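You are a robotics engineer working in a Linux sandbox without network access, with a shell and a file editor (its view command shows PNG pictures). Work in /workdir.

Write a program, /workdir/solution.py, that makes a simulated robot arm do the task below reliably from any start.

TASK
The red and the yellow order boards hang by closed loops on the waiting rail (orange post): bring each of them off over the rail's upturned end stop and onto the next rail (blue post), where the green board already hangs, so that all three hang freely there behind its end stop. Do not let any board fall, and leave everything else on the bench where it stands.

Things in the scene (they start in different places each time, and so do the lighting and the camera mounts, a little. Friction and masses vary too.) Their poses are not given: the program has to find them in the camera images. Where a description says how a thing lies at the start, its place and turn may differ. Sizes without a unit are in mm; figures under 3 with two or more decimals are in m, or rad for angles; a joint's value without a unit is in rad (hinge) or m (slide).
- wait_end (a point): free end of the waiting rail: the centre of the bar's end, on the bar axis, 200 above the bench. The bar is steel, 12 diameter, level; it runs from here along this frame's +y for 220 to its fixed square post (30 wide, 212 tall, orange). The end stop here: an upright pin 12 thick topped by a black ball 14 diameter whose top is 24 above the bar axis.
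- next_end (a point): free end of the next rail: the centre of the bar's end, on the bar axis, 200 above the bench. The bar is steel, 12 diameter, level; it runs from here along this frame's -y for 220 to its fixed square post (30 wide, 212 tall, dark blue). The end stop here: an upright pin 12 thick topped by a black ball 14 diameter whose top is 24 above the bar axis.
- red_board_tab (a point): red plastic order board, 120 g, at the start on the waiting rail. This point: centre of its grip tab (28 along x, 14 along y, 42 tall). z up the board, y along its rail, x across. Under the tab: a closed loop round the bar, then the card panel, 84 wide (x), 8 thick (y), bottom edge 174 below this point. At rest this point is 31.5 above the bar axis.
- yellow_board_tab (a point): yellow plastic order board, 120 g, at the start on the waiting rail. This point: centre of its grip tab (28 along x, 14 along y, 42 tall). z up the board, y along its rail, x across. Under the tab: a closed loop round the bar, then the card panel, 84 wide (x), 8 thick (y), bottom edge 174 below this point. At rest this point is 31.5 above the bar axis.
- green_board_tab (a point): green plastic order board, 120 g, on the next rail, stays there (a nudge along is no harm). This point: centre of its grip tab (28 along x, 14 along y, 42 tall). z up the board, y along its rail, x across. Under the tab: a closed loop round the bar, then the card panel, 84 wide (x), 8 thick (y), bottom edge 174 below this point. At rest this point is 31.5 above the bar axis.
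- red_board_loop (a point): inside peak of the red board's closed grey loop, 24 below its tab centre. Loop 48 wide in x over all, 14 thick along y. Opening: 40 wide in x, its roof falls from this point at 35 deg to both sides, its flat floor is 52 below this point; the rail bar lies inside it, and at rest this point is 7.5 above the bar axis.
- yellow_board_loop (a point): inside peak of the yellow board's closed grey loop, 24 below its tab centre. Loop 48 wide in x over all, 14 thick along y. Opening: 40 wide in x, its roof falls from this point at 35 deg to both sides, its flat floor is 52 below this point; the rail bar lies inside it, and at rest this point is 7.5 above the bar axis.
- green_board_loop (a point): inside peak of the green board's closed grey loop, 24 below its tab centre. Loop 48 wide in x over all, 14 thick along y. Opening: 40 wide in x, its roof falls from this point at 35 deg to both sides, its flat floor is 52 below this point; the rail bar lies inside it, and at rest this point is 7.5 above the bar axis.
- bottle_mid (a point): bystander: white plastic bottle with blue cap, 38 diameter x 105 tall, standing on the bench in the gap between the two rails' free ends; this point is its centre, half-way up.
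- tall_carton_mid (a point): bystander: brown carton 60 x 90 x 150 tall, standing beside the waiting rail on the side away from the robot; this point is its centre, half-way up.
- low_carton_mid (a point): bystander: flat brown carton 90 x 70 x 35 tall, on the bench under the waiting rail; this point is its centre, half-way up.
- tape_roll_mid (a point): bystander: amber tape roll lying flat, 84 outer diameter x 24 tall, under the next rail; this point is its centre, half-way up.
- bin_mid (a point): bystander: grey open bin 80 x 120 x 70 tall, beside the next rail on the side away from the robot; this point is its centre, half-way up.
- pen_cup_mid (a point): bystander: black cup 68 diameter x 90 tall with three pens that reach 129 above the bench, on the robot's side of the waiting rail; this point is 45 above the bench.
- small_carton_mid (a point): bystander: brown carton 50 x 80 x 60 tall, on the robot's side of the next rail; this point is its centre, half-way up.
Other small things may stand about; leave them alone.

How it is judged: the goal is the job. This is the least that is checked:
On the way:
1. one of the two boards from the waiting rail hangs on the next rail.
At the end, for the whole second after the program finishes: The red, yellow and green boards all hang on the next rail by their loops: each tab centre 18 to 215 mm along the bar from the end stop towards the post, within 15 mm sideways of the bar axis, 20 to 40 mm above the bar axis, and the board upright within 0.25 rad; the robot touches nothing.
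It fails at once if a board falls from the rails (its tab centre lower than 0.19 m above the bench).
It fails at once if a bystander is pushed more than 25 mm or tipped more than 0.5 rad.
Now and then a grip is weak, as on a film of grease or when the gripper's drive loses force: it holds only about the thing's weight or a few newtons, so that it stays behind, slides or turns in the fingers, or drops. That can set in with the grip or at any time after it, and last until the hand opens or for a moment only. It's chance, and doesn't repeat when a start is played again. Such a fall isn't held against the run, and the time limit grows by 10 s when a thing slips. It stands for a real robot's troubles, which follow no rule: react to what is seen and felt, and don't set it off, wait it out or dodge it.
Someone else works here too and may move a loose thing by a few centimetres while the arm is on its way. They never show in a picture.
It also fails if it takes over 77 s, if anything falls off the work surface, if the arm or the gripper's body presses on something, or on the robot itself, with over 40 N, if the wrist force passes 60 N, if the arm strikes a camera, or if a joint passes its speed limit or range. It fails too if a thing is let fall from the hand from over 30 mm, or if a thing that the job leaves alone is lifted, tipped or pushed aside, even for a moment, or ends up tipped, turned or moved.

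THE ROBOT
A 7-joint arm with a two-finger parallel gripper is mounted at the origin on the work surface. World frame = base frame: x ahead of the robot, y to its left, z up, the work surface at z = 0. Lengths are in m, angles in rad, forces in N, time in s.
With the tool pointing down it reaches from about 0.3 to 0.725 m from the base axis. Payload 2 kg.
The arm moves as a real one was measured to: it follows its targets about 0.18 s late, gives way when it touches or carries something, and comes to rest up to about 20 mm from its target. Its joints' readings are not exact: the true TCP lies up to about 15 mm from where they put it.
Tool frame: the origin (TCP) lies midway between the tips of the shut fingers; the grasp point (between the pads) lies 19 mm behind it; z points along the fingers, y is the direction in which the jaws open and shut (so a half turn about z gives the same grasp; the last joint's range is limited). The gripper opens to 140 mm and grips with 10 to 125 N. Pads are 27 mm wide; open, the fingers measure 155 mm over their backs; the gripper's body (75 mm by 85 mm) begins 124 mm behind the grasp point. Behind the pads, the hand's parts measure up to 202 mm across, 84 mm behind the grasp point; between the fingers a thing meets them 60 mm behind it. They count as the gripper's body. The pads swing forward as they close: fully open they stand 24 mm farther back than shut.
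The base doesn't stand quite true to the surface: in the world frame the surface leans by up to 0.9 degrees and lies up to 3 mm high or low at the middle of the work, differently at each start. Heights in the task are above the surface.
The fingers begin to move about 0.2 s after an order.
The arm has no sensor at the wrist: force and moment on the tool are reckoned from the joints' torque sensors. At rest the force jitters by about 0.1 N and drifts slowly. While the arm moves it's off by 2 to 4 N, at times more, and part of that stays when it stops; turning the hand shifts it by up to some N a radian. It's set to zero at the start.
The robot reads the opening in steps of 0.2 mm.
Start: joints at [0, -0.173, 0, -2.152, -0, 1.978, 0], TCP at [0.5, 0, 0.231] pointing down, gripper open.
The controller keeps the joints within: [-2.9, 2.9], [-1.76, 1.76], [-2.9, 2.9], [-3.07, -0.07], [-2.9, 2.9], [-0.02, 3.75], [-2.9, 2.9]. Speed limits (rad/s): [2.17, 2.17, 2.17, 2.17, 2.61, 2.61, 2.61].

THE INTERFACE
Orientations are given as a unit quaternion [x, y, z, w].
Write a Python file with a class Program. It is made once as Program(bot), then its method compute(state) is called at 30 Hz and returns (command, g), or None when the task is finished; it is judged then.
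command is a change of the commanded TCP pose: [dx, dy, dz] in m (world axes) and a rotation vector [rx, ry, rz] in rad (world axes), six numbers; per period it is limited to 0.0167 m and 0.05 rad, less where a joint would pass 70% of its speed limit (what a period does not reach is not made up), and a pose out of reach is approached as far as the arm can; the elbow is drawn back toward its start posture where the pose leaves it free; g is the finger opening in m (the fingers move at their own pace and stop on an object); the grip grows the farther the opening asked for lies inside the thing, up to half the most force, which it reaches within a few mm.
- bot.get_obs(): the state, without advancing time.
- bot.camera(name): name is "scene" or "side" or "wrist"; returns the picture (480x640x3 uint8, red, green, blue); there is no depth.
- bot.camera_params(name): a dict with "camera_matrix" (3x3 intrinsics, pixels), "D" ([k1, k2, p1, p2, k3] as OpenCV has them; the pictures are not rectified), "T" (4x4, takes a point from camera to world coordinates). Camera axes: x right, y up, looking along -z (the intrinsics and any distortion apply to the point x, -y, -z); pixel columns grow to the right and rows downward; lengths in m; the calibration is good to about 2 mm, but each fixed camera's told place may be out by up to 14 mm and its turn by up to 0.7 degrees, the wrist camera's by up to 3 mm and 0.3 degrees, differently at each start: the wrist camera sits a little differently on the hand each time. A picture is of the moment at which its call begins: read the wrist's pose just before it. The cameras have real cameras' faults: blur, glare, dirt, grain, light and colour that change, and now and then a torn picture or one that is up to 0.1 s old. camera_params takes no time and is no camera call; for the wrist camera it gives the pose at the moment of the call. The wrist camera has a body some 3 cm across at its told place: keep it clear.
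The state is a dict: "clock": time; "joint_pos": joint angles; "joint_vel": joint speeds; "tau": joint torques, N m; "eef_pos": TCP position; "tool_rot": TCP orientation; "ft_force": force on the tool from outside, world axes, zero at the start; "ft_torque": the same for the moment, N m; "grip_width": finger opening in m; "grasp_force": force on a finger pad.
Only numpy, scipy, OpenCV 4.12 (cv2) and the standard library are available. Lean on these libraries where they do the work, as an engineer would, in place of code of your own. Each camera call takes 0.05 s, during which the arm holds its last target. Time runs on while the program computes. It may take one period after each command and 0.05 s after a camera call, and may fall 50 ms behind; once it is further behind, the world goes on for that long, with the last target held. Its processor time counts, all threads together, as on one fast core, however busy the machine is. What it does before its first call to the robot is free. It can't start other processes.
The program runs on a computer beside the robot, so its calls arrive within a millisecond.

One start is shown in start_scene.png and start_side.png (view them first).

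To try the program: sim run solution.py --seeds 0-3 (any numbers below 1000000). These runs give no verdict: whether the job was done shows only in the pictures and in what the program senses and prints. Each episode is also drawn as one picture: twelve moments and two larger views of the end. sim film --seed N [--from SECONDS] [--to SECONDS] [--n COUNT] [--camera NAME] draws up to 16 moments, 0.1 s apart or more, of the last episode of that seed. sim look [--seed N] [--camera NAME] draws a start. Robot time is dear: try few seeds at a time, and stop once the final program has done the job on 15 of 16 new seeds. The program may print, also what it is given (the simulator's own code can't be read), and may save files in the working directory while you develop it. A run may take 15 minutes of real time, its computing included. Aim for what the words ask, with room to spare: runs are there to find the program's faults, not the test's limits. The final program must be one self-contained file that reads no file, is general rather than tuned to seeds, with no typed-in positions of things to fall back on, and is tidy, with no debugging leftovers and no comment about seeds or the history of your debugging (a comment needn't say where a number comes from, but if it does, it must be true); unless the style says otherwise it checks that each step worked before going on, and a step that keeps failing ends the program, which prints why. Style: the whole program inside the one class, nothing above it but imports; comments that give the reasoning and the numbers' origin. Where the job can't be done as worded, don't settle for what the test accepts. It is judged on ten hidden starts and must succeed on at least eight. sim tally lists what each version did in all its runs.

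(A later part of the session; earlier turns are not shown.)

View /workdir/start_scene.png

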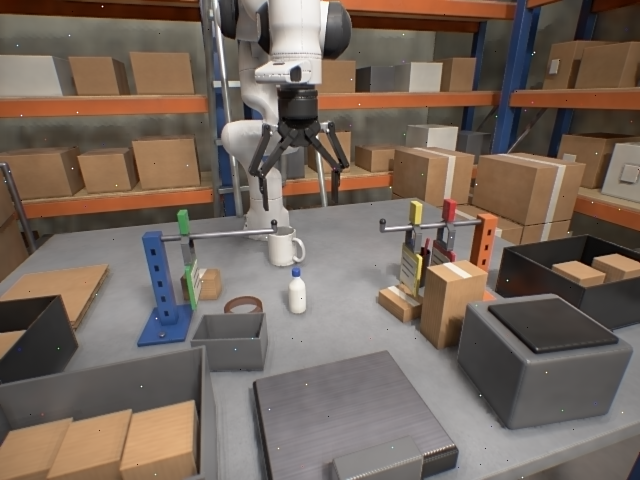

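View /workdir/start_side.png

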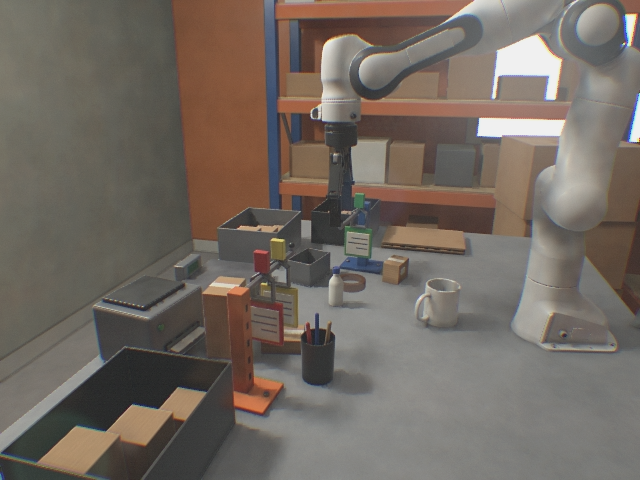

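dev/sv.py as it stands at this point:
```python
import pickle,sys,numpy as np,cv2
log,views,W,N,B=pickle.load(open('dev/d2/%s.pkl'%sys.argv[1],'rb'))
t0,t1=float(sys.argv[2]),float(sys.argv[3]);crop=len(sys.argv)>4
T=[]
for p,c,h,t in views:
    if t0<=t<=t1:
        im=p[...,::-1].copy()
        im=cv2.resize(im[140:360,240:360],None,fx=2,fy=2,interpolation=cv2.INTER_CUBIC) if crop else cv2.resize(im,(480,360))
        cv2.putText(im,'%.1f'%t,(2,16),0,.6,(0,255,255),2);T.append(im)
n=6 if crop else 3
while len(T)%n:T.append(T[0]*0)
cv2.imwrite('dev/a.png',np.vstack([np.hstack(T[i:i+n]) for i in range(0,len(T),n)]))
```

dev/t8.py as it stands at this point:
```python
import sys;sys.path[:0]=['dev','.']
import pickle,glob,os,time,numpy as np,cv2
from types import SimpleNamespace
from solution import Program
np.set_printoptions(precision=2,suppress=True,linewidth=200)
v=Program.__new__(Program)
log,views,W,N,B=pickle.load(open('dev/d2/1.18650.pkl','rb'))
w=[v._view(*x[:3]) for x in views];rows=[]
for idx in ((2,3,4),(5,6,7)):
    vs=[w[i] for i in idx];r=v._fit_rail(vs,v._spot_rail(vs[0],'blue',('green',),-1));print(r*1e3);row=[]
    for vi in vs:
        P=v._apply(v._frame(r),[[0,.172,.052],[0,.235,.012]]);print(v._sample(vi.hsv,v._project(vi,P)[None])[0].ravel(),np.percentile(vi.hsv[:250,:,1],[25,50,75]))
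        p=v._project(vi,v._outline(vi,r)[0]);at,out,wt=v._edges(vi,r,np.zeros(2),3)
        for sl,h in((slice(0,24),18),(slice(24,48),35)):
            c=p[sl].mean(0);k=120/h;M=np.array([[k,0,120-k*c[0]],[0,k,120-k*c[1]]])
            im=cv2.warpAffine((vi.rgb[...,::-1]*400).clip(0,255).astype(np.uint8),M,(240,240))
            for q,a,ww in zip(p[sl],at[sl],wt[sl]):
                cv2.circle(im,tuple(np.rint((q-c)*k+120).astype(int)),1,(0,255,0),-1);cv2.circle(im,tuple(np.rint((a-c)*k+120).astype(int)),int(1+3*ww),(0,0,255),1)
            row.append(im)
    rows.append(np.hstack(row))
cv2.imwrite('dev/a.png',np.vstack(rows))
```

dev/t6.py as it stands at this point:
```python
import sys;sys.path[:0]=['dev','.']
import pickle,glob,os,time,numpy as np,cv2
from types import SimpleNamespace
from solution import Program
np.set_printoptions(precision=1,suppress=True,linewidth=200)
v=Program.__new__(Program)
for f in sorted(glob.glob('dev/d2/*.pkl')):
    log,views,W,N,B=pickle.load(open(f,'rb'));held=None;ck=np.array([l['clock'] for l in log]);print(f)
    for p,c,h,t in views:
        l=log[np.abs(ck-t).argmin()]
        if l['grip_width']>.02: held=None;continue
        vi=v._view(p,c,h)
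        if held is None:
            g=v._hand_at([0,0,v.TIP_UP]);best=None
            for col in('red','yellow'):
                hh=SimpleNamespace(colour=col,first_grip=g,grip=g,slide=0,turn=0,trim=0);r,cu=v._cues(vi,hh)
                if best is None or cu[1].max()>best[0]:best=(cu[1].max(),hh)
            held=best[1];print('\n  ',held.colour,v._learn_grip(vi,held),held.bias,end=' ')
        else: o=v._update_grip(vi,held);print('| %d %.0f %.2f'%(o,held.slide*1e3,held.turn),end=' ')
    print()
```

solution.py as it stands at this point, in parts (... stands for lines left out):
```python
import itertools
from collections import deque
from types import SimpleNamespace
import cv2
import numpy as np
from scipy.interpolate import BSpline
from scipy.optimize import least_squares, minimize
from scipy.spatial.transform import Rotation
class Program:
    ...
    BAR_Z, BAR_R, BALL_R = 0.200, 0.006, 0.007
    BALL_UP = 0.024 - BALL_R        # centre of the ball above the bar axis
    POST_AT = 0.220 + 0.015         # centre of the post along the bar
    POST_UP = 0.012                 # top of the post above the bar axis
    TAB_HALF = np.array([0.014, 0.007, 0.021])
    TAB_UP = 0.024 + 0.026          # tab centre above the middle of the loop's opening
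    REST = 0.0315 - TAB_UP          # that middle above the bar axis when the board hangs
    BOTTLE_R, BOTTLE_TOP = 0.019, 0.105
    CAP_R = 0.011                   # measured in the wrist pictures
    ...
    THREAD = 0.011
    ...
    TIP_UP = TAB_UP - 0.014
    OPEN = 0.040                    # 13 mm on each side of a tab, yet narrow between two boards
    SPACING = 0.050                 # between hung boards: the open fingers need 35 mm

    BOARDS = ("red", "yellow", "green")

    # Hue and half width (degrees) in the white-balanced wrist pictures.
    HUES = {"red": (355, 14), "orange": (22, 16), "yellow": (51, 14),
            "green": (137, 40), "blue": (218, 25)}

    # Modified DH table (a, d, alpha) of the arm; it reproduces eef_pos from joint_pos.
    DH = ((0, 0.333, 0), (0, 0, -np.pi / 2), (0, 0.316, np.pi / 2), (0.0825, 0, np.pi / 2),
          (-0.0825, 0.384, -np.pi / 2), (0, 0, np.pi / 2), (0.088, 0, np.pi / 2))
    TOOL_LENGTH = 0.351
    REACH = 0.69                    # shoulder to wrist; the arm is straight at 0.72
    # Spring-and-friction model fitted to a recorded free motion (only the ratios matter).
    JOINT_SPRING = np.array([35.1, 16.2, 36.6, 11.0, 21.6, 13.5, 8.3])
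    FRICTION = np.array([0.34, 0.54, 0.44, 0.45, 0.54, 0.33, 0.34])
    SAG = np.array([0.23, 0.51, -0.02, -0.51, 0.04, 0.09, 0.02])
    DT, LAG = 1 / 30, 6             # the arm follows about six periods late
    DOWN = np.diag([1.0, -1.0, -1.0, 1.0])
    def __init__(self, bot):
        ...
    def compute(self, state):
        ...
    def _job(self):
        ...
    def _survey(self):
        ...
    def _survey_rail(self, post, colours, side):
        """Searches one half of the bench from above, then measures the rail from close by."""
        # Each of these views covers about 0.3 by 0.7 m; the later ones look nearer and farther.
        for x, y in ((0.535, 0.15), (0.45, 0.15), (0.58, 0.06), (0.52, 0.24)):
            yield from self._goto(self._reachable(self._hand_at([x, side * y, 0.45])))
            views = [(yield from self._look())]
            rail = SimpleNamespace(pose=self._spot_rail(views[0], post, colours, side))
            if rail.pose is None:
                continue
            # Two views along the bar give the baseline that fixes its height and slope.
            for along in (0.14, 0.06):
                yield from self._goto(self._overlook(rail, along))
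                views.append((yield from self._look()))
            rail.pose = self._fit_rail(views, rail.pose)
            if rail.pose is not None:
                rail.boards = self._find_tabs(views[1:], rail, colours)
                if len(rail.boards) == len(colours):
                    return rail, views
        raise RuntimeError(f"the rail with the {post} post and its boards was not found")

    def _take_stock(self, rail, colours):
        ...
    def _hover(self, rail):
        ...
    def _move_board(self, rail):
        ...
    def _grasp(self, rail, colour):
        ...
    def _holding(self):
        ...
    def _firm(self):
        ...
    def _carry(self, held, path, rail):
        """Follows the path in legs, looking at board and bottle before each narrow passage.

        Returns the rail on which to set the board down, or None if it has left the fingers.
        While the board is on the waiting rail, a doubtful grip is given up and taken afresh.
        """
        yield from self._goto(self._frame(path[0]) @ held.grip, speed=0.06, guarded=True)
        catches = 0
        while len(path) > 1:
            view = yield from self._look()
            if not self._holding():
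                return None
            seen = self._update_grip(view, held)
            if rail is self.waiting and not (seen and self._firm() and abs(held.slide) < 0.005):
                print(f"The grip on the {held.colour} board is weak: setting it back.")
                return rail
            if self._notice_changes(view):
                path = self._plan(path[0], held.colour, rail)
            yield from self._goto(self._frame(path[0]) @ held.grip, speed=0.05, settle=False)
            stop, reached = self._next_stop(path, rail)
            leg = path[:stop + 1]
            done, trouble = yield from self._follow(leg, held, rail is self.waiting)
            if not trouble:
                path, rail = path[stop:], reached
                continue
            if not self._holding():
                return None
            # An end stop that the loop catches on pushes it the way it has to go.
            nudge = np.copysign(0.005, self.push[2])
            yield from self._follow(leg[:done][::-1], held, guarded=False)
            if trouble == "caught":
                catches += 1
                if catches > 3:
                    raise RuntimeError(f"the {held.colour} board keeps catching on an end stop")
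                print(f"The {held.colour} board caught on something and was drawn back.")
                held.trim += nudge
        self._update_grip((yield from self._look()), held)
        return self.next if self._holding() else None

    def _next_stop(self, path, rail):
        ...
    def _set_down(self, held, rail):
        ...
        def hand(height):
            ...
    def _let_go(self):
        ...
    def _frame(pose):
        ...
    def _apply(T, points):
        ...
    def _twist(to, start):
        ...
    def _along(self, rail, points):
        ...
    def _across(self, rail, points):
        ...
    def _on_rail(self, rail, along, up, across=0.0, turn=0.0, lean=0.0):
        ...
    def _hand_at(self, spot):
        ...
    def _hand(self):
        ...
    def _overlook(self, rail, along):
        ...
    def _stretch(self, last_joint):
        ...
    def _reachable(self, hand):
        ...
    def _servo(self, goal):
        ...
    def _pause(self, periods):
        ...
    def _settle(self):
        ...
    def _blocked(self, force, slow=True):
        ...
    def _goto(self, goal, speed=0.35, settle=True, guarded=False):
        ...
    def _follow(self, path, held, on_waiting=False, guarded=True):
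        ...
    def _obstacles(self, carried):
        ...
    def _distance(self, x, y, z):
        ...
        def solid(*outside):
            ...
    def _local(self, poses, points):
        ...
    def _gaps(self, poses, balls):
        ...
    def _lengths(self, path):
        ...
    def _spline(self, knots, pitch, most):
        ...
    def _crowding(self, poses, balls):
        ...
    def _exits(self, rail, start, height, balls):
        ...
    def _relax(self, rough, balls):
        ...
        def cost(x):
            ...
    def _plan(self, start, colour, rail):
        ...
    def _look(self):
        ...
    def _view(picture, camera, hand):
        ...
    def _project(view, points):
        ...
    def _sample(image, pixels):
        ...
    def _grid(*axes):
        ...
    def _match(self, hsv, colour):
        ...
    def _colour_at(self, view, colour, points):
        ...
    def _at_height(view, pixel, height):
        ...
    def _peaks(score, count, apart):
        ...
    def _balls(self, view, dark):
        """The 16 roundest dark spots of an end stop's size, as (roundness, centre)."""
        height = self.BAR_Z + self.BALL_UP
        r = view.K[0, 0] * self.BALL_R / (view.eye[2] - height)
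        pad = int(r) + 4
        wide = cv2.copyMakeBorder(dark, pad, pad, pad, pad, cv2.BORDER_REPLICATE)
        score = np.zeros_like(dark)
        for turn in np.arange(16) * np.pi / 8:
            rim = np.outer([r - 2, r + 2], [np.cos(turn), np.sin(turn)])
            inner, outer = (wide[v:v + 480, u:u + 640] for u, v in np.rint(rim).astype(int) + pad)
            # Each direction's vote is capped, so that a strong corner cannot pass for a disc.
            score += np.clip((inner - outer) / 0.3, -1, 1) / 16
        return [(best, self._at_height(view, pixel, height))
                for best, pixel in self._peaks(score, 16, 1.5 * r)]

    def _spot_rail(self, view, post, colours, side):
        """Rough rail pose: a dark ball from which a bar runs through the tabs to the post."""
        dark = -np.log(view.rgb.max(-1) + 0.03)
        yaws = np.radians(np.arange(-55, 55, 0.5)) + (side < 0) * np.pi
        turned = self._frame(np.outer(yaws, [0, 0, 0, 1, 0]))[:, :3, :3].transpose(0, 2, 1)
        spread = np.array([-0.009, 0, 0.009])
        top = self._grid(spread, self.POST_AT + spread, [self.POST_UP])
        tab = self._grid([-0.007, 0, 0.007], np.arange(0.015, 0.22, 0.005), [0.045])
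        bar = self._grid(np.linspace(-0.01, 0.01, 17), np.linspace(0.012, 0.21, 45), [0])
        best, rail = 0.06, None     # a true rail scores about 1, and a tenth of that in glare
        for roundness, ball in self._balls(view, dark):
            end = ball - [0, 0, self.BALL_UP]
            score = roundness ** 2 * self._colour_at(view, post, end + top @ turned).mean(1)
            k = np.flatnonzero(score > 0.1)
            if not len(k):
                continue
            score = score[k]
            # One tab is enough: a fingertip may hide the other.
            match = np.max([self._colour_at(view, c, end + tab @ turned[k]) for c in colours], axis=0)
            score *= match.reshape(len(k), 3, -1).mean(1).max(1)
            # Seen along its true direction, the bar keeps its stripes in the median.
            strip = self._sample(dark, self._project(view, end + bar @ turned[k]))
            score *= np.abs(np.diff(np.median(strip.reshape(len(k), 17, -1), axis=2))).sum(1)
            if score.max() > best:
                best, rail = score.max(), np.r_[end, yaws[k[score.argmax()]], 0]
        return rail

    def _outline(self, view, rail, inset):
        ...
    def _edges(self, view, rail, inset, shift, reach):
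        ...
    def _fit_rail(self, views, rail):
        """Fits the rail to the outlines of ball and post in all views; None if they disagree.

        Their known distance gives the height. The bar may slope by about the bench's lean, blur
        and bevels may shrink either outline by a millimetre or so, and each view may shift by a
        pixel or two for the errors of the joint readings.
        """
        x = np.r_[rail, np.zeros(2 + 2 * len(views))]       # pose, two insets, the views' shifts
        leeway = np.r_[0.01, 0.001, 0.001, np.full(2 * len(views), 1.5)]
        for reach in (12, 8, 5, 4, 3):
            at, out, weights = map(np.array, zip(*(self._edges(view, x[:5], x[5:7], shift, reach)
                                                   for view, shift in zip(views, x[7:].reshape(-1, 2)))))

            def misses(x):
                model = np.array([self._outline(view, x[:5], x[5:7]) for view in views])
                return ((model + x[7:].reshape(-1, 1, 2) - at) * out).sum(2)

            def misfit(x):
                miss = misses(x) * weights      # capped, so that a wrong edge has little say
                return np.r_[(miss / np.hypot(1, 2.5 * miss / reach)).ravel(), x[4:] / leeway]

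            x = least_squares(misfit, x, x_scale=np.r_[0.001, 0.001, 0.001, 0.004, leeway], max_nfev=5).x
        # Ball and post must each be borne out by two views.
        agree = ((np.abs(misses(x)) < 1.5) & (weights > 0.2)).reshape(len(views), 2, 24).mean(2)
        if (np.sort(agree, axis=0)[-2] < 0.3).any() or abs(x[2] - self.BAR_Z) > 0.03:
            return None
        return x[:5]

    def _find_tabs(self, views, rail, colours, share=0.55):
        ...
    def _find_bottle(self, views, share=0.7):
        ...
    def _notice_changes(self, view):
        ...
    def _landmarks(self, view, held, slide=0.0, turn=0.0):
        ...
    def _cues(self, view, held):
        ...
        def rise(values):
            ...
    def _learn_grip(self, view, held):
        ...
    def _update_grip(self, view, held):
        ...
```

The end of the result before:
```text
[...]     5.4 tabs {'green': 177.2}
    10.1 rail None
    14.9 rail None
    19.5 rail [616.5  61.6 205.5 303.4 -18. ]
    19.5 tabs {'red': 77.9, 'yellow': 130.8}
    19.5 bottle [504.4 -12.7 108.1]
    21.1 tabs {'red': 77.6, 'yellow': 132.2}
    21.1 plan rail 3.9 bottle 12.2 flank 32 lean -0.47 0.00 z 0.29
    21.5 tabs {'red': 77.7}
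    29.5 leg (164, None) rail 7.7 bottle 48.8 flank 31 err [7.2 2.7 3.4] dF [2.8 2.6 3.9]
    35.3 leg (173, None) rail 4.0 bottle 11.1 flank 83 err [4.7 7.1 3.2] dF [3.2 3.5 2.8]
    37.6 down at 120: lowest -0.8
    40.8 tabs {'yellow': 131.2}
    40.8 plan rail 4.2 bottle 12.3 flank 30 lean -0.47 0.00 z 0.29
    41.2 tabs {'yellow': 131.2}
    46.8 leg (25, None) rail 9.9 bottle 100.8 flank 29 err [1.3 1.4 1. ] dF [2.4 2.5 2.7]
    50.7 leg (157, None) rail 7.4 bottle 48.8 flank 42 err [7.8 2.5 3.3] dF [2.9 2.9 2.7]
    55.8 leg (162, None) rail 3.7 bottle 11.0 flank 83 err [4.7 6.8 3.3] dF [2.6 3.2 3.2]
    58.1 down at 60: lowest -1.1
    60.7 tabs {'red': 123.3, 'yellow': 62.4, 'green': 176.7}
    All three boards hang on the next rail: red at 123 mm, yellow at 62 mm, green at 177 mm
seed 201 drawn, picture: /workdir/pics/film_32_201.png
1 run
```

```bash
cd /workdir && python3 dev/sv.py 1.19144 21.3 57 c; cp dev/a.png dev/b.png; cat > dev/t8.py <<'E'
import sys;sys.path[:0]=['dev','.']
import pickle,glob,os,time,numpy as np,cv2
from types import SimpleNamespace
src=open('solution.py').read().replace("        if (np.sort(agree","        self.X=x;print(x[:7]*1e3,x[7:],agree.ravel())\n        if (np.sort(agree");exec(src)
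np.set_printoptions(precision=2,suppress=True,linewidth=200)
v=Program.__new__(Program)
log,views,W,N,B=pickle.load(open('dev/d2/1.19144.pkl','rb'))
w=[v._view(*x[:3]) for x in views];rows=[]
for idx in ((3,4,5),(6,7,8),(9,10,11)):
    vs=[w[i] for i in idx];r0=v._spot_rail(vs[0],'orange',('red','yellow'),1);print(r0*1e3);v._fit_rail(vs,r0);x=v.X;row=[]
    for vi,sh in zip(vs,x[7:].reshape(-1,2)):
        p=v._outline(vi,x[:5],x[5:7])+sh;at,out,wt=v._edges(vi,x[:5],x[5:7],sh,3)
        for sl,h in((slice(0,24),30),(slice(24,48),50)):
            c=p[sl].mean(0);k=120/h;M=np.array([[k,0,120-k*c[0]],[0,k,120-k*c[1]]])
            im=cv2.warpAffine((vi.rgb[...,::-1]*255).clip(0,255).astype(np.uint8),M,(240,240))
            for q,a,ww in zip(p[sl],at[sl],wt[sl]):
                cv2.circle(im,tuple(np.rint((q-c)*k+120).astype(int)),1,(0,255,0),-1);cv2.circle(im,tuple(np.rint((a-c)*k+120).astype(int)),int(1+3*ww),(0,0,255),1)
            row.append(im)
    rows.append(np.hstack(row))
cv2.imwrite('dev/c.png',np.vstack(rows))
E
python3 dev/t8.py; python3 dev/sv.py 1.19144 6 20
```

View /workdir/dev/c.png

View /workdir/dev/a.png

View /workdir/dev/b.png

```text
[637.75  33.96 200.   322.89   0.  ]
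[635.1   35.04 213.16 296.4   -3.18   2.02  -0.85] [ 1.78 -1.99 -0.8  -0.13 -0.79  1.14] [0.71 0.29 0.25 0.75 0.08 0.42]
[551.74  33.83 200.   366.52   0.  ]
[551.19  29.84 193.91 349.12  -4.81   1.22  -2.07] [ 2.97 -1.46 -0.16  0.24 -2.39 -0.02] [0.54 0.71 0.   0.12 0.   0.  ]
[619.42  58.24 200.   305.43   0.  ]
[616.49  61.63 205.45 303.38 -17.99   0.46  -0.12] [-2.83  1.8   1.75 -0.74  1.15 -0.01] [1.   1.   0.92 1.   1.   1.  ]
```

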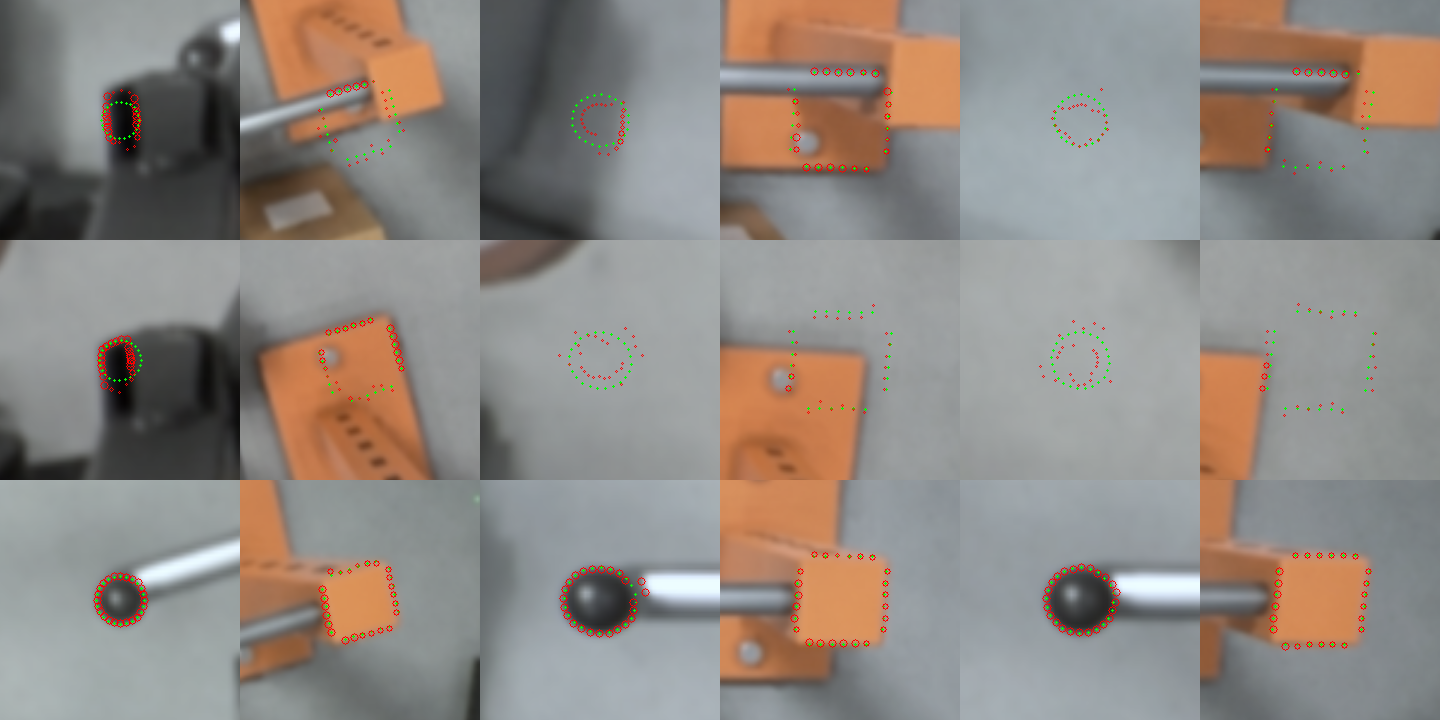

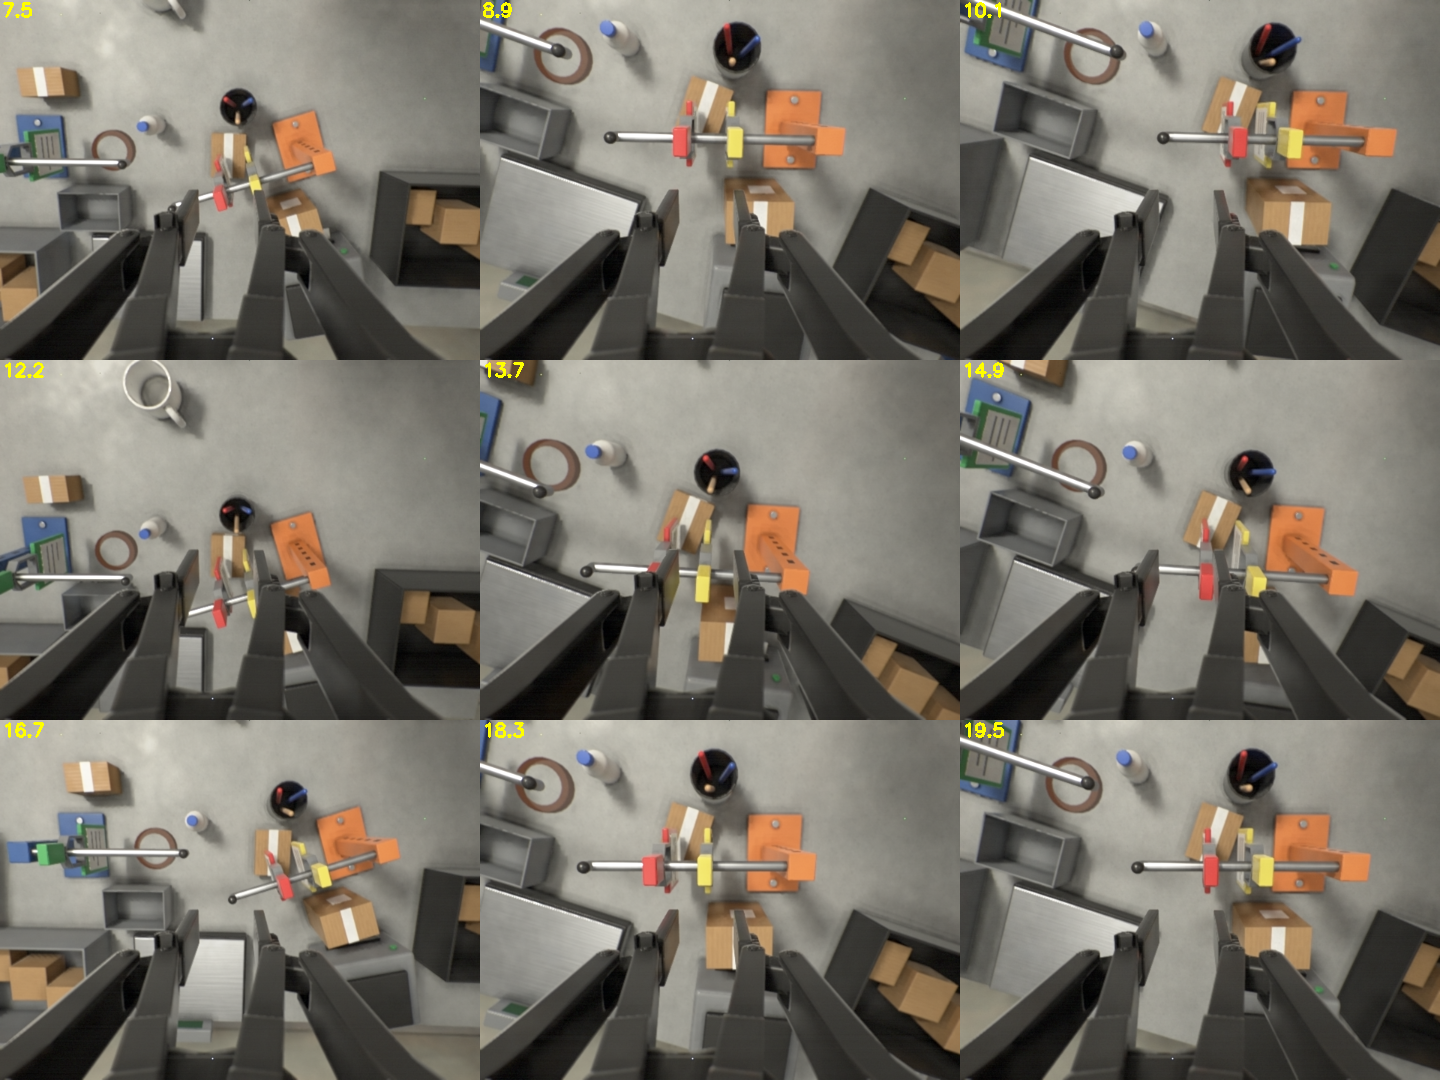

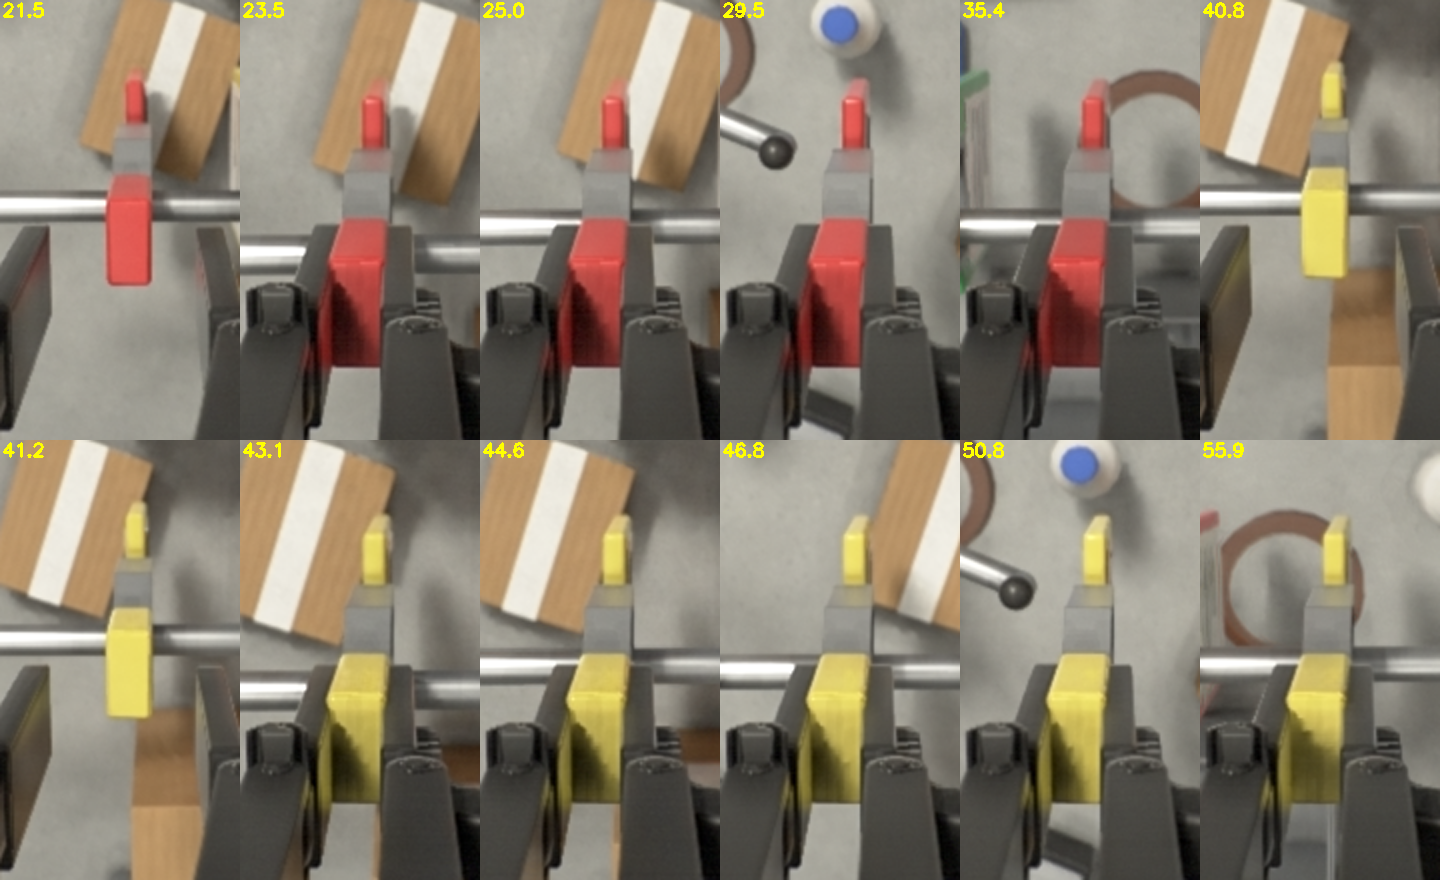

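```bash
cd /workdir && python3 - <<'E'
s=open('solution.py').read()
def rep(a,b):
    global s
    assert a in s,a
    s=s.replace(a,b)
rep('''            "green": (137, 40), "blue": (218, 25)}
''','''            "green": (137, 40), "blue": (218, 25)}
    # Pixels that the fingers cover at the opening OPEN, traced in the pictures with some margin.
    FINGERS = (np.int32([(230, 240), (272, 240), (272, 480), (0, 480), (0, 435), (138, 293), (188, 270)]),
               np.int32([(328, 240), (366, 240), (395, 278), (448, 296), (640, 470), (640, 480), (328, 480)]))
''')
rep('''        return [(best, self._at_height(view, pixel, height))
''','''        cv2.fillPoly(score, self.FINGERS, 0)        # their joints are round and black too
        return [(best, self._at_height(view, pixel, height))
''')
rep("((0.535, 0.15), (0.45, 0.15), (0.58, 0.06), (0.52, 0.24))","((0.55, 0.15), (0.60, 0.06), (0.46, 0.15), (0.55, 0.26))")
rep("look nearer and farther","look farther and nearer")
rep("if (np.sort(agree, axis=0)[-2] < 0.3).any()","if (np.sort(agree, axis=0)[-2] < 0.55).any()")
rep("        # Ball and post must each be borne out by two views.\n","        # Ball and post must each be borne out by two views. A wrong fit explains about a third.\n")
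rep('''            if rail is self.waiting and not (seen and self._firm() and abs(held.slide) < 0.005):
''','''            sound = seen and self._firm() and abs(held.slide) < 0.005 and abs(held.turn) < 0.12
            if rail is self.waiting and not sound:
''')
open('solution.py','w').write(s)
E
cat > dev/t10.py <<'E'
import sys;sys.path[:0]=['dev','.']
import pickle,glob,os,time,numpy as np,cv2
src=open('solution.py').read().replace("        if (np.sort(agree","        print('   ',(np.sort(agree,axis=0)[-2]*100).astype(int),x[:5]*1e3)\n        if (np.sort(agree").replace("        return rail\n\n    def _outline","        print('spot %.2f'%best,end='')\n        return rail\n\n    def _outline");exec(src)
np.set_printoptions(precision=1,suppress=True,linewidth=200)
v=Program.__new__(Program);T=[]
for f in sorted(glob.glob('dev/d2/*.pkl')):
    log,views,W,N,B=pickle.load(open(f,'rb'));w=[v._view(*x[:3]) for x in views[:12]]
    im=views[0][0][...,::-1].copy();cv2.polylines(im,v.FINGERS,1,(0,255,0),1);T.append(im[200:])
    for i in range(len(w)-2):
        if w[i].hand[2,3]>.4:
            a=('blue',('green',),-1) if w[i].hand[1,3]<0 else ('orange',('red','yellow'),1)
            print(f[7:14],a[0],end=' ');r=v._spot_rail(w[i],*a)
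            if r is not None and w[i+1].hand[2,3]<.37: v._fit_rail(w[i:i+3],r)
            else: print('  ',r)
cv2.imwrite('dev/a.png',np.vstack([np.hstack(T[i:i+2]) for i in range(0,8,2)]))
E
python3 dev/t10.py
```

View /workdir/dev/a.png

```text
1.14814 blue spot 1.37    [95 91] [ 463.1 -141.6  202.8 3286.3   15.2]
1.14814 orange spot 1.56    [100 100] [555.5 104.7 210.8 268.7 -11.5]
1.15918 blue spot 0.65    [95 87] [ 534.7    0.5  207.9 2934.    10.1]
1.15918 orange spot 0.66    [100  58] [580.5  10.5 206.7 123.9  -4.8]
1.16751 blue spot 0.67    [100  87] [ 538.1  -89.1  210.4 3104.8    7.6]
1.16751 orange spot 1.04   [ 0.6  0.1  0.2 -0.2  0. ]
1.16751 orange spot 0.21   [ 0.5  0.2  0.2 -0.8  0. ]
1.16751 orange spot 0.88    [100  95] [ 589.5  133.4  211.7 -169.7  -17.7]
1.16932 blue spot 0.80   [ 0.5 -0.   0.2  2.9  0. ]
1.16932 blue spot 1.25    [100  91] [ 481.5  -43.2  199.9 2889.2    8.5]
1.16932 orange spot 1.00    [100 100] [537.9  56.4 207.4 112.9  -9.5]
1.17051 blue spot 0.97    [100 100] [ 542.4 -140.4  205.9 3075.6   15.5]
1.17051 orange spot 0.90    [100 100] [637.4 157.3 207.1 530.3 -14.4]
1.17089 blue spot 1.48    [100  95] [ 410.3 -166.5  200.1 2952.9   11.8]
1.17089 orange spot 1.79    [100  95] [482.5 190.3 206.  373.2 -23.4]
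1.17461 blue spot 0.85    [100  95] [ 465.8  -95.8  200.8 2899.7    9.7]
1.17461 orange spot 0.42    [100  95] [ 453.6  -51.2  206.2 -116.    -7.8]
1.17836 blue spot 1.82    [100  95] [ 463.5  -57.7  206.  2962.9   16.4]
1.17836 orange spot 0.87    [100 100] [532.1 143.6 207.2  40.5 -19.8]
1.18650 blue spot 1.03   [ 0.5 -0.1  0.2  3.   0. ]
1.18650 blue spot 0.06   None
1.18650 blue spot 1.56    [ 95 100] [ 526.8  -91.2  198.7 3034.2    9.4]
1.18650 blue spot 0.88    [100 100] [ 526.9  -91.8  198.4 3033.8   11.1]
1.19144 blue spot 1.53    [100  83] [ 552.3  -12.   200.8 3138.3    7.9]
1.19144 orange spot 0.08    [16 37] [ 470.   140.1  195.1 -977.3    3.3]
1.19144 orange spot 0.07    [ 0 25] [ 551.7 -155.7  208.3   25.7   -1.5]
1.19144 orange spot 1.06    [100 100] [616.5  61.6 205.5 303.4 -18. ]
```

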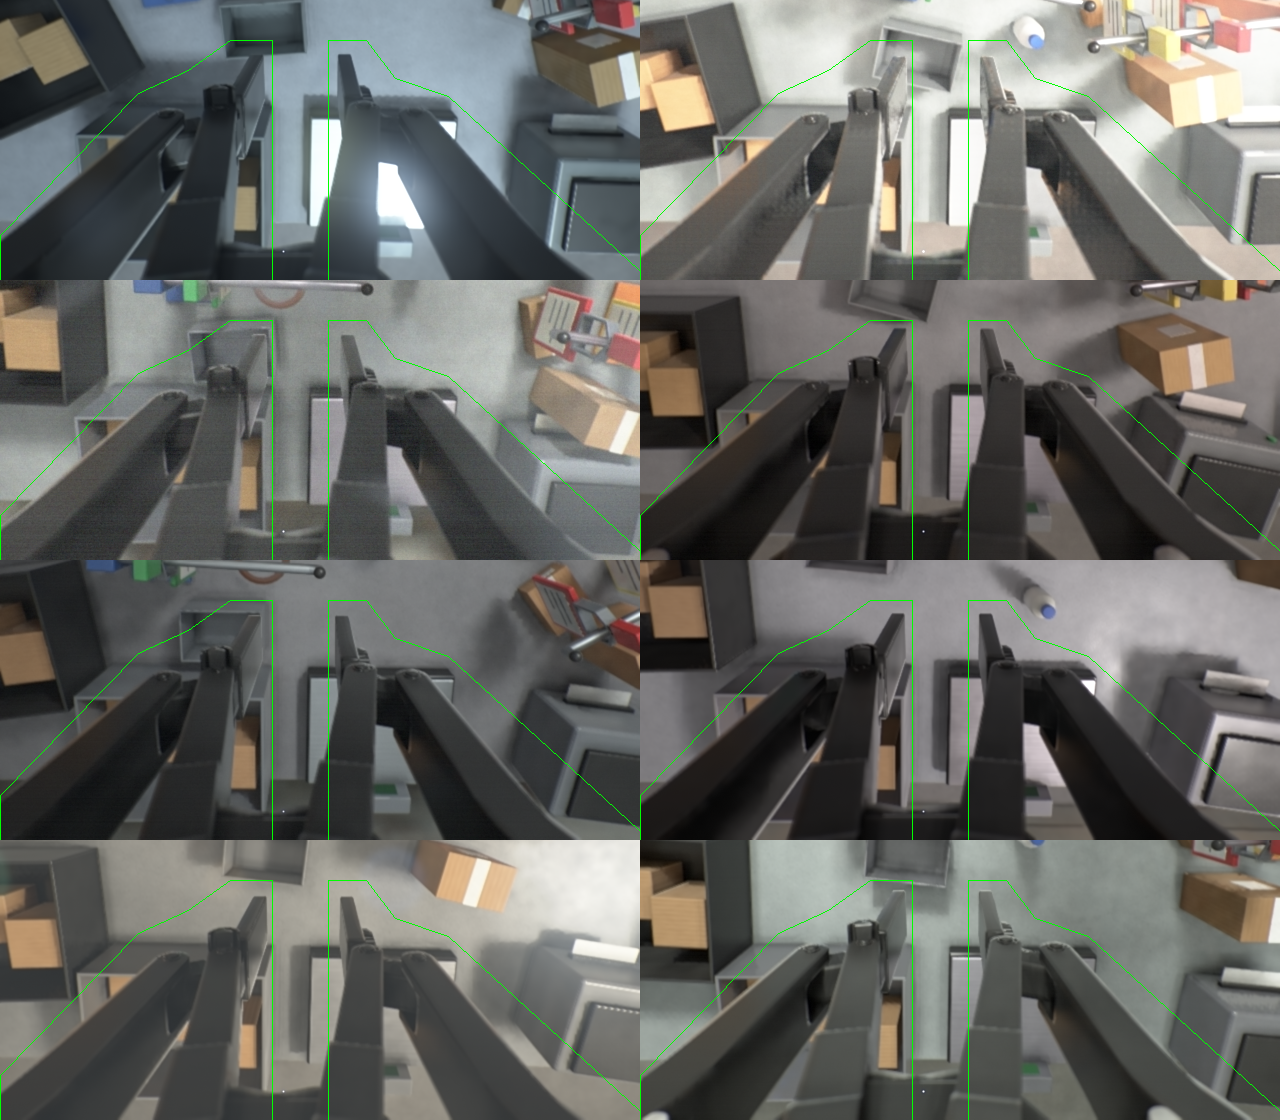

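```bash
cd /workdir && python3 - <<'E'
s=open('solution.py').read()
def rep(a,b):
    global s
    assert a in s,a
    s=s.replace(a,b)
rep("best, rail = 0.06, None     # a true rail scores about 1, and a tenth of that in glare","best, rail = 0.25, None     # true rails score 0.4 to 1.8, look-alikes up to 0.2")
rep("[-2] < 0.55).any()","[-2] < [0.65, 0.45]).any()")
rep("        # Ball and post must each be borne out by two views. A wrong fit explains about a third.\n","        # Two views must bear out the ball, and two the post. A true fit explains over 90 % of the\n        # ball's outline and over half of the post's, a wrong one about a third at best.\n")
rep('''    FINGERS = (np.int32([(230, 240), (272, 240), (272, 480), (0, 480), (0, 435), (138, 293), (188, 270)]),
               np.int32([(328, 240), (366, 240), (395, 278), (448, 296), (640, 470), (640, 480), (328, 480)]))
''','''    FINGERS = np.int32([[(230, 240), (272, 240), (272, 480), (0, 480), (0, 435), (138, 293), (188, 270)],
                        [(328, 240), (366, 240), (395, 278), (448, 296), (640, 470), (640, 480), (328, 480)]])
''')
open('solution.py','w').write(s)
E
sim run solution.py --seeds 201 | grep -v drawn; sim run solution.py --seeds 300-303
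```

```text
seed 201: ran (56.33 s, 0.64 s of it while the program computed)
  peaks (forces smoothed over 0.04 s; joint_speed as a share of its limit): {'wrist_N': 6.02, 'joint_speed': 0.51}
  printed:
    All three boards hang on the next rail: red at 123 mm, yellow at 62 mm, green at 177 mm
1 run
seed 300: ran (61.33 s, 0.48 s of it while the program computed)
  peaks (forces smoothed over 0.04 s; joint_speed as a share of its limit): {'wrist_N': 5.01, 'joint_speed': 0.51}
  printed:
    The grip on the yellow board is weak: setting it back.
    All three boards hang on the next rail: red at 60 mm, yellow at 121 mm, green at 176 mm
seed 301: ran (49.75 s, 0.65 s of it while the program computed)
  peaks (forces smoothed over 0.04 s; joint_speed as a share of its limit): {'wrist_N': 4.59, 'joint_speed': 0.51}
  printed:
    All three boards hang on the next rail: red at 63 mm, yellow at 124 mm, green at 177 mm
seed 302: ran (52.79 s, 0.42 s of it while the program computed)
  peaks (forces smoothed over 0.04 s; joint_speed as a share of its limit): {'wrist_N': 4.7, 'joint_speed': 0.51}
  printed:
    All three boards hang on the next rail: red at 115 mm, yellow at 63 mm, green at 162 mm
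seed 303: ran (60.33 s, 0.85 s of it while the program computed)
  peaks (forces smoothed over 0.04 s; joint_speed as a share of its limit): {'wrist_N': 4.58, 'joint_speed': 0.51}
  printed:
    The grip on the red board is weak: setting it back.
    All three boards hang on the next rail: red at 122 mm, yellow at 61 mm, green at 172 mm
seed 300 drawn, picture: /workdir/pics/film_37_300.png
seed 301 drawn, picture: /workdir/pics/film_37_301.png
seed 302 drawn, picture: /workdir/pics/film_37_302.png
seed 303 drawn, picture: /workdir/pics/film_37_303.png
4 run
```

```bash
cd /workdir && sim run solution.py --seeds 304-307
```

```text
seed 304: ran (47.65 s, 0.72 s of it while the program computed)
  peaks (forces smoothed over 0.04 s; joint_speed as a share of its limit): {'wrist_N': 4.67, 'joint_speed': 0.6}
  printed:
    All three boards hang on the next rail: red at 125 mm, yellow at 65 mm, green at 177 mm
seed 305: ran (61.01 s, 0.47 s of it while the program computed)
  peaks (forces smoothed over 0.04 s; joint_speed as a share of its limit): {'wrist_N': 6.65, 'joint_speed': 0.51}
  printed:
    The grip on the yellow board is weak: setting it back.
    All three boards hang on the next rail: red at 117 mm, yellow at 61 mm, green at 165 mm
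seed 306: ran (20.7 s, 0.32 s of it while the program computed)
  peaks (forces smoothed over 0.04 s; joint_speed as a share of its limit): {'wrist_N': 2.3, 'joint_speed': 0.51}
  printed:
    Stopped at 19.1 s: the rail with the orange post and its boards was not found
seed 307: ran (48.63 s, 0.49 s of it while the program computed)
  peaks (forces smoothed over 0.04 s; joint_speed as a share of its limit): {'wrist_N': 4.97, 'joint_speed': 0.56}
  printed:
    All three boards hang on the next rail: red at 114 mm, yellow at 60 mm, green at 166 mm
seed 304 drawn, picture: /workdir/pics/film_41_304.png
seed 305 drawn, picture: /workdir/pics/film_41_305.png
seed 306 drawn, picture: /workdir/pics/film_41_306.png
seed 307 drawn, picture: /workdir/pics/film_41_307.png
4 run
```

```bash
cd /workdir && cat solution.py dev/wrap.py > dev/dbg.py && cat >> dev/dbg.py <<'E'

_W=Program
class Program(_W):
    def _job(s): yield from s._survey()
E
cp dev/dbg.py dev/survey.py; sim run dev/survey.py --seeds 306 | tee dev/o.txt; T=$(grep -o 'tag .*' dev/o.txt | cut -c5-); sed "s/dev\/d2\/\*.pkl/dev\/d2\/$T.pkl/;/imwrite/d;s/views\[:12\]/views/" dev/t10.py > dev/t10b.py; python3 dev/t10b.py; python3 dev/sv.py $T 6 30
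```

View /workdir/dev/a.png

```text
seed 306: ran (20.79 s, 0.34 s of it while the program computed)
  peaks (forces smoothed over 0.04 s; joint_speed as a share of its limit): {'wrist_N': 2.31, 'joint_speed': 0.51}
  printed:
    tag 1.16071
    5.8 rail [ 482.1 -155.6  203.4 3075.5    6. ]
    5.8 tabs {'green': 176.2}
    11.3 rail [574.5 140.9 211.7 220.8  -2.1]
    11.3 tabs {'red': 73.2}
    19.2 rail [574.  141.3 212.3 221.3  -3.4]
    19.2 tabs {'red': 72.7}
    Stopped at 19.2 s: the rail with the orange post and its boards was not found
seed 306 drawn, picture: /workdir/pics/film_42_306.png
1 run
1.16071 blue spot 1.04    [100  91] [ 482.1 -155.6  203.4 3075.5    6. ]
1.16071 orange spot 0.67    [100  83] [574.5 140.9 211.7 220.8  -2.1]
1.16071 orange spot 0.25   None
1.16071 orange spot 0.25   None
1.16071 orange spot 0.57    [100  91] [574.  141.3 212.3 221.3  -3.4]
```

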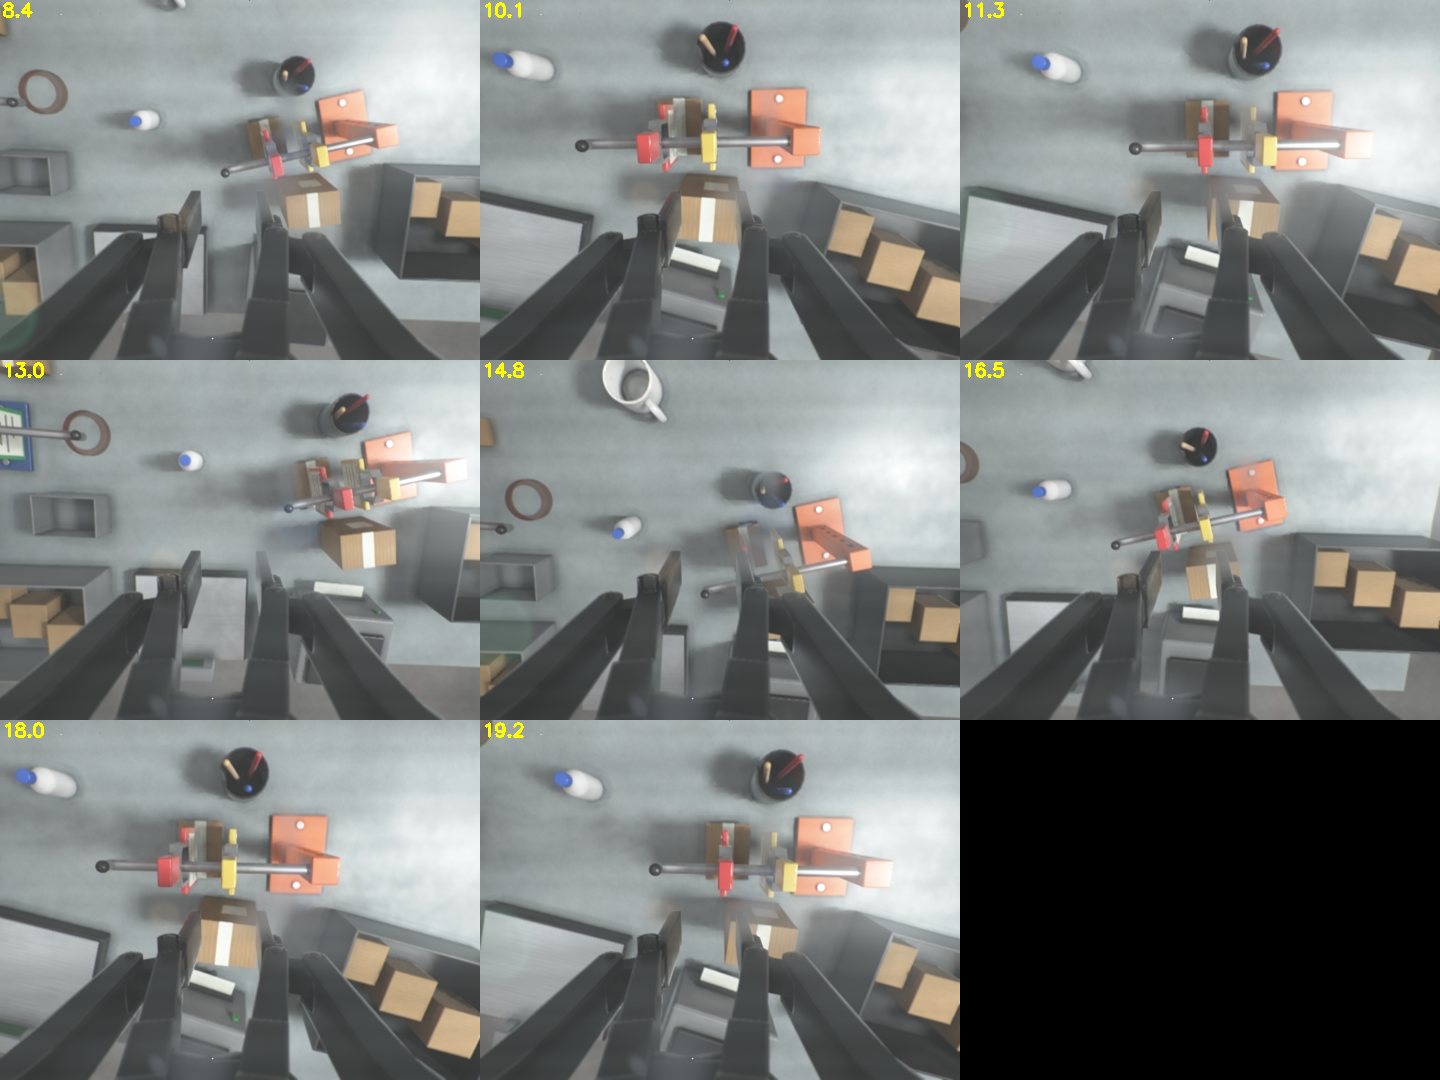

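```bash
cd /workdir && cat > dev/t11.py <<'E'
import sys;sys.path[:0]=['dev','.']
import pickle,glob,os,time,numpy as np,cv2
from types import SimpleNamespace as NS
from solution import Program
np.set_printoptions(precision=2,suppress=True,linewidth=200)
v=Program.__new__(Program)
for f in sorted(glob.glob('dev/d2/*.pkl')):
    log,views,W,N,B=pickle.load(open(f,'rb'));w=[v._view(*x[:3]) for x in views[:12]]
    for i in range(len(w)-2):
        if w[i].hand[2,3]>.4 and w[i].hand[1,3]>0 and w[i+1].hand[2,3]<.37:
            r=v._spot_rail(w[i],'orange',('red','yellow'),1)
            if r is None: continue
            r=v._fit_rail(w[i:i+3],r);R=NS(pose=r);s=v._find_tabs(w[i+1:i+2],R,('yellow',),.1)['yellow']
            for k in (i+1,i+2):
                P=v._apply(v._frame(r),[[0,s,.052],[0,s,.03],[0,.235,.012],[-.035,.235,-.19]]);px=v._project(w[k],P)[None]
                h=v._sample(w[k].hsv,px)[0];raw=v._sample(views[k][0],px)[0]
                print(f[7:14],'%.0f'%(s*1e3),' | '.join('%3.0f %.2f %.2f %s'%(*a,b) for a,b in zip(h,raw)))
            break
E
python3 dev/t11.py
```

```text
1.14814 147  49 0.51 0.98 [226 227 133] |  48 0.51 0.98 [226 227 133] |  22 0.60 0.96 [221 153 107] |  19 0.54 0.62 [143 102  79]
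1.14814 147  49 0.53 0.98 [226 226 126] |  49 0.52 0.95 [222 223 128] |  23 0.62 0.93 [216 146  99] |  21 0.58 0.59 [136  94  69]
1.15918 70  62 0.28 0.99 [255 255 177] |  62 0.28 0.99 [255 255 178] |  50 0.31 0.98 [255 240 169] |  42 0.37 0.98 [255 226 155]
1.15918 70  63 0.26 0.99 [255 255 181] |  63 0.26 0.99 [255 255 179] |  51 0.25 0.97 [255 242 180] |  49 0.23 0.97 [255 241 184]
1.16071 134  47 0.51 0.94 [235 217 118] |  47 0.51 0.95 [236 218 118] |  19 0.45 0.99 [247 176 139] |  14 0.40 0.91 [227 163 140]
1.16071 134  46 0.38 1.00 [248 236 160] |  46 0.41 0.99 [246 233 152] |  19 0.11 1.03 [255 246 237] |  17 0.37 0.99 [245 188 161]
1.16751 162  57 0.44 0.93 [246 234 129] |  57 0.43 0.93 [246 234 129] |  24 0.52 0.92 [242 163 109] |  24 0.49 0.93 [245 169 116]
1.16751 162  54 0.48 0.95 [246 234 125] |  52 0.46 0.94 [246 231 127] |  24 0.56 0.93 [241 161 103] |  22 0.53 0.93 [240 161 108]
1.16932 78  49 0.56 0.81 [217 181  87] |  49 0.55 0.81 [219 183  89] |  18 0.56 0.82 [221 125  87] |  17 0.53 0.76 [205 118  87]
1.16932 78  48 0.55 0.82 [220 184  90] |  48 0.55 0.82 [219 183  90] |  17 0.52 0.83 [222 131  98] |  16 0.44 0.81 [217 139 112]
1.17051 160  56 0.54 0.87 [221 214 103] |  56 0.54 0.86 [220 212 102] |  20 0.60 0.87 [223 133  90] |  19 0.60 0.85 [217 128  88]
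1.17051 160  56 0.51 0.90 [229 223 113] |  52 0.52 0.69 [173 161  82] |  20 0.58 0.89 [225 139  95] |  19 0.58 0.89 [225 138  97]
1.17089 58  45 0.58 0.85 [220 182  92] |  45 0.56 0.86 [222 185  96] |  21 0.60 0.86 [223 132  88] |  19 0.59 0.43 [111  64  45]
1.17089 58  46 0.56 0.89 [229 194 100] |  46 0.56 0.88 [227 192  99] |  21 0.62 0.87 [225 132  86] |  19 0.60 0.43 [111  64  44]
1.17461 70  47 0.51 0.83 [223 192  97] |  51 0.43 0.89 [237 214 120] |  23 0.42 0.92 [247 178 128] |  22 0.48 0.89 [239 160 110]
1.17461 70  57 0.45 0.93 [250 235 121] |  57 0.45 0.93 [250 234 120] |  33 0.17 0.94 [254 225 186] |  24 0.38 0.92 [250 184 135]
1.17836 159  51 0.51 0.98 [248 236 120] |  51 0.51 0.98 [248 236 120] |  23 0.55 0.99 [250 170 110] |  20 0.60 0.94 [239 148  95]
1.17836 159  52 0.49 0.98 [250 240 126] |  50 0.48 0.98 [252 238 128] |  23 0.58 0.98 [249 166 104] |  20 0.60 0.94 [239 147  94]
1.19144 131  62 0.48 0.90 [243 231 110] |  62 0.48 0.90 [243 230 110] |  26 0.57 0.86 [237 150  88] |  24 0.56 0.84 [230 143  86]
1.19144 131  61 0.50 0.86 [235 222 102] |  60 0.48 0.86 [235 221 104] |  25 0.59 0.84 [229 143  82] |  23 0.59 0.79 [217 130  77]
```

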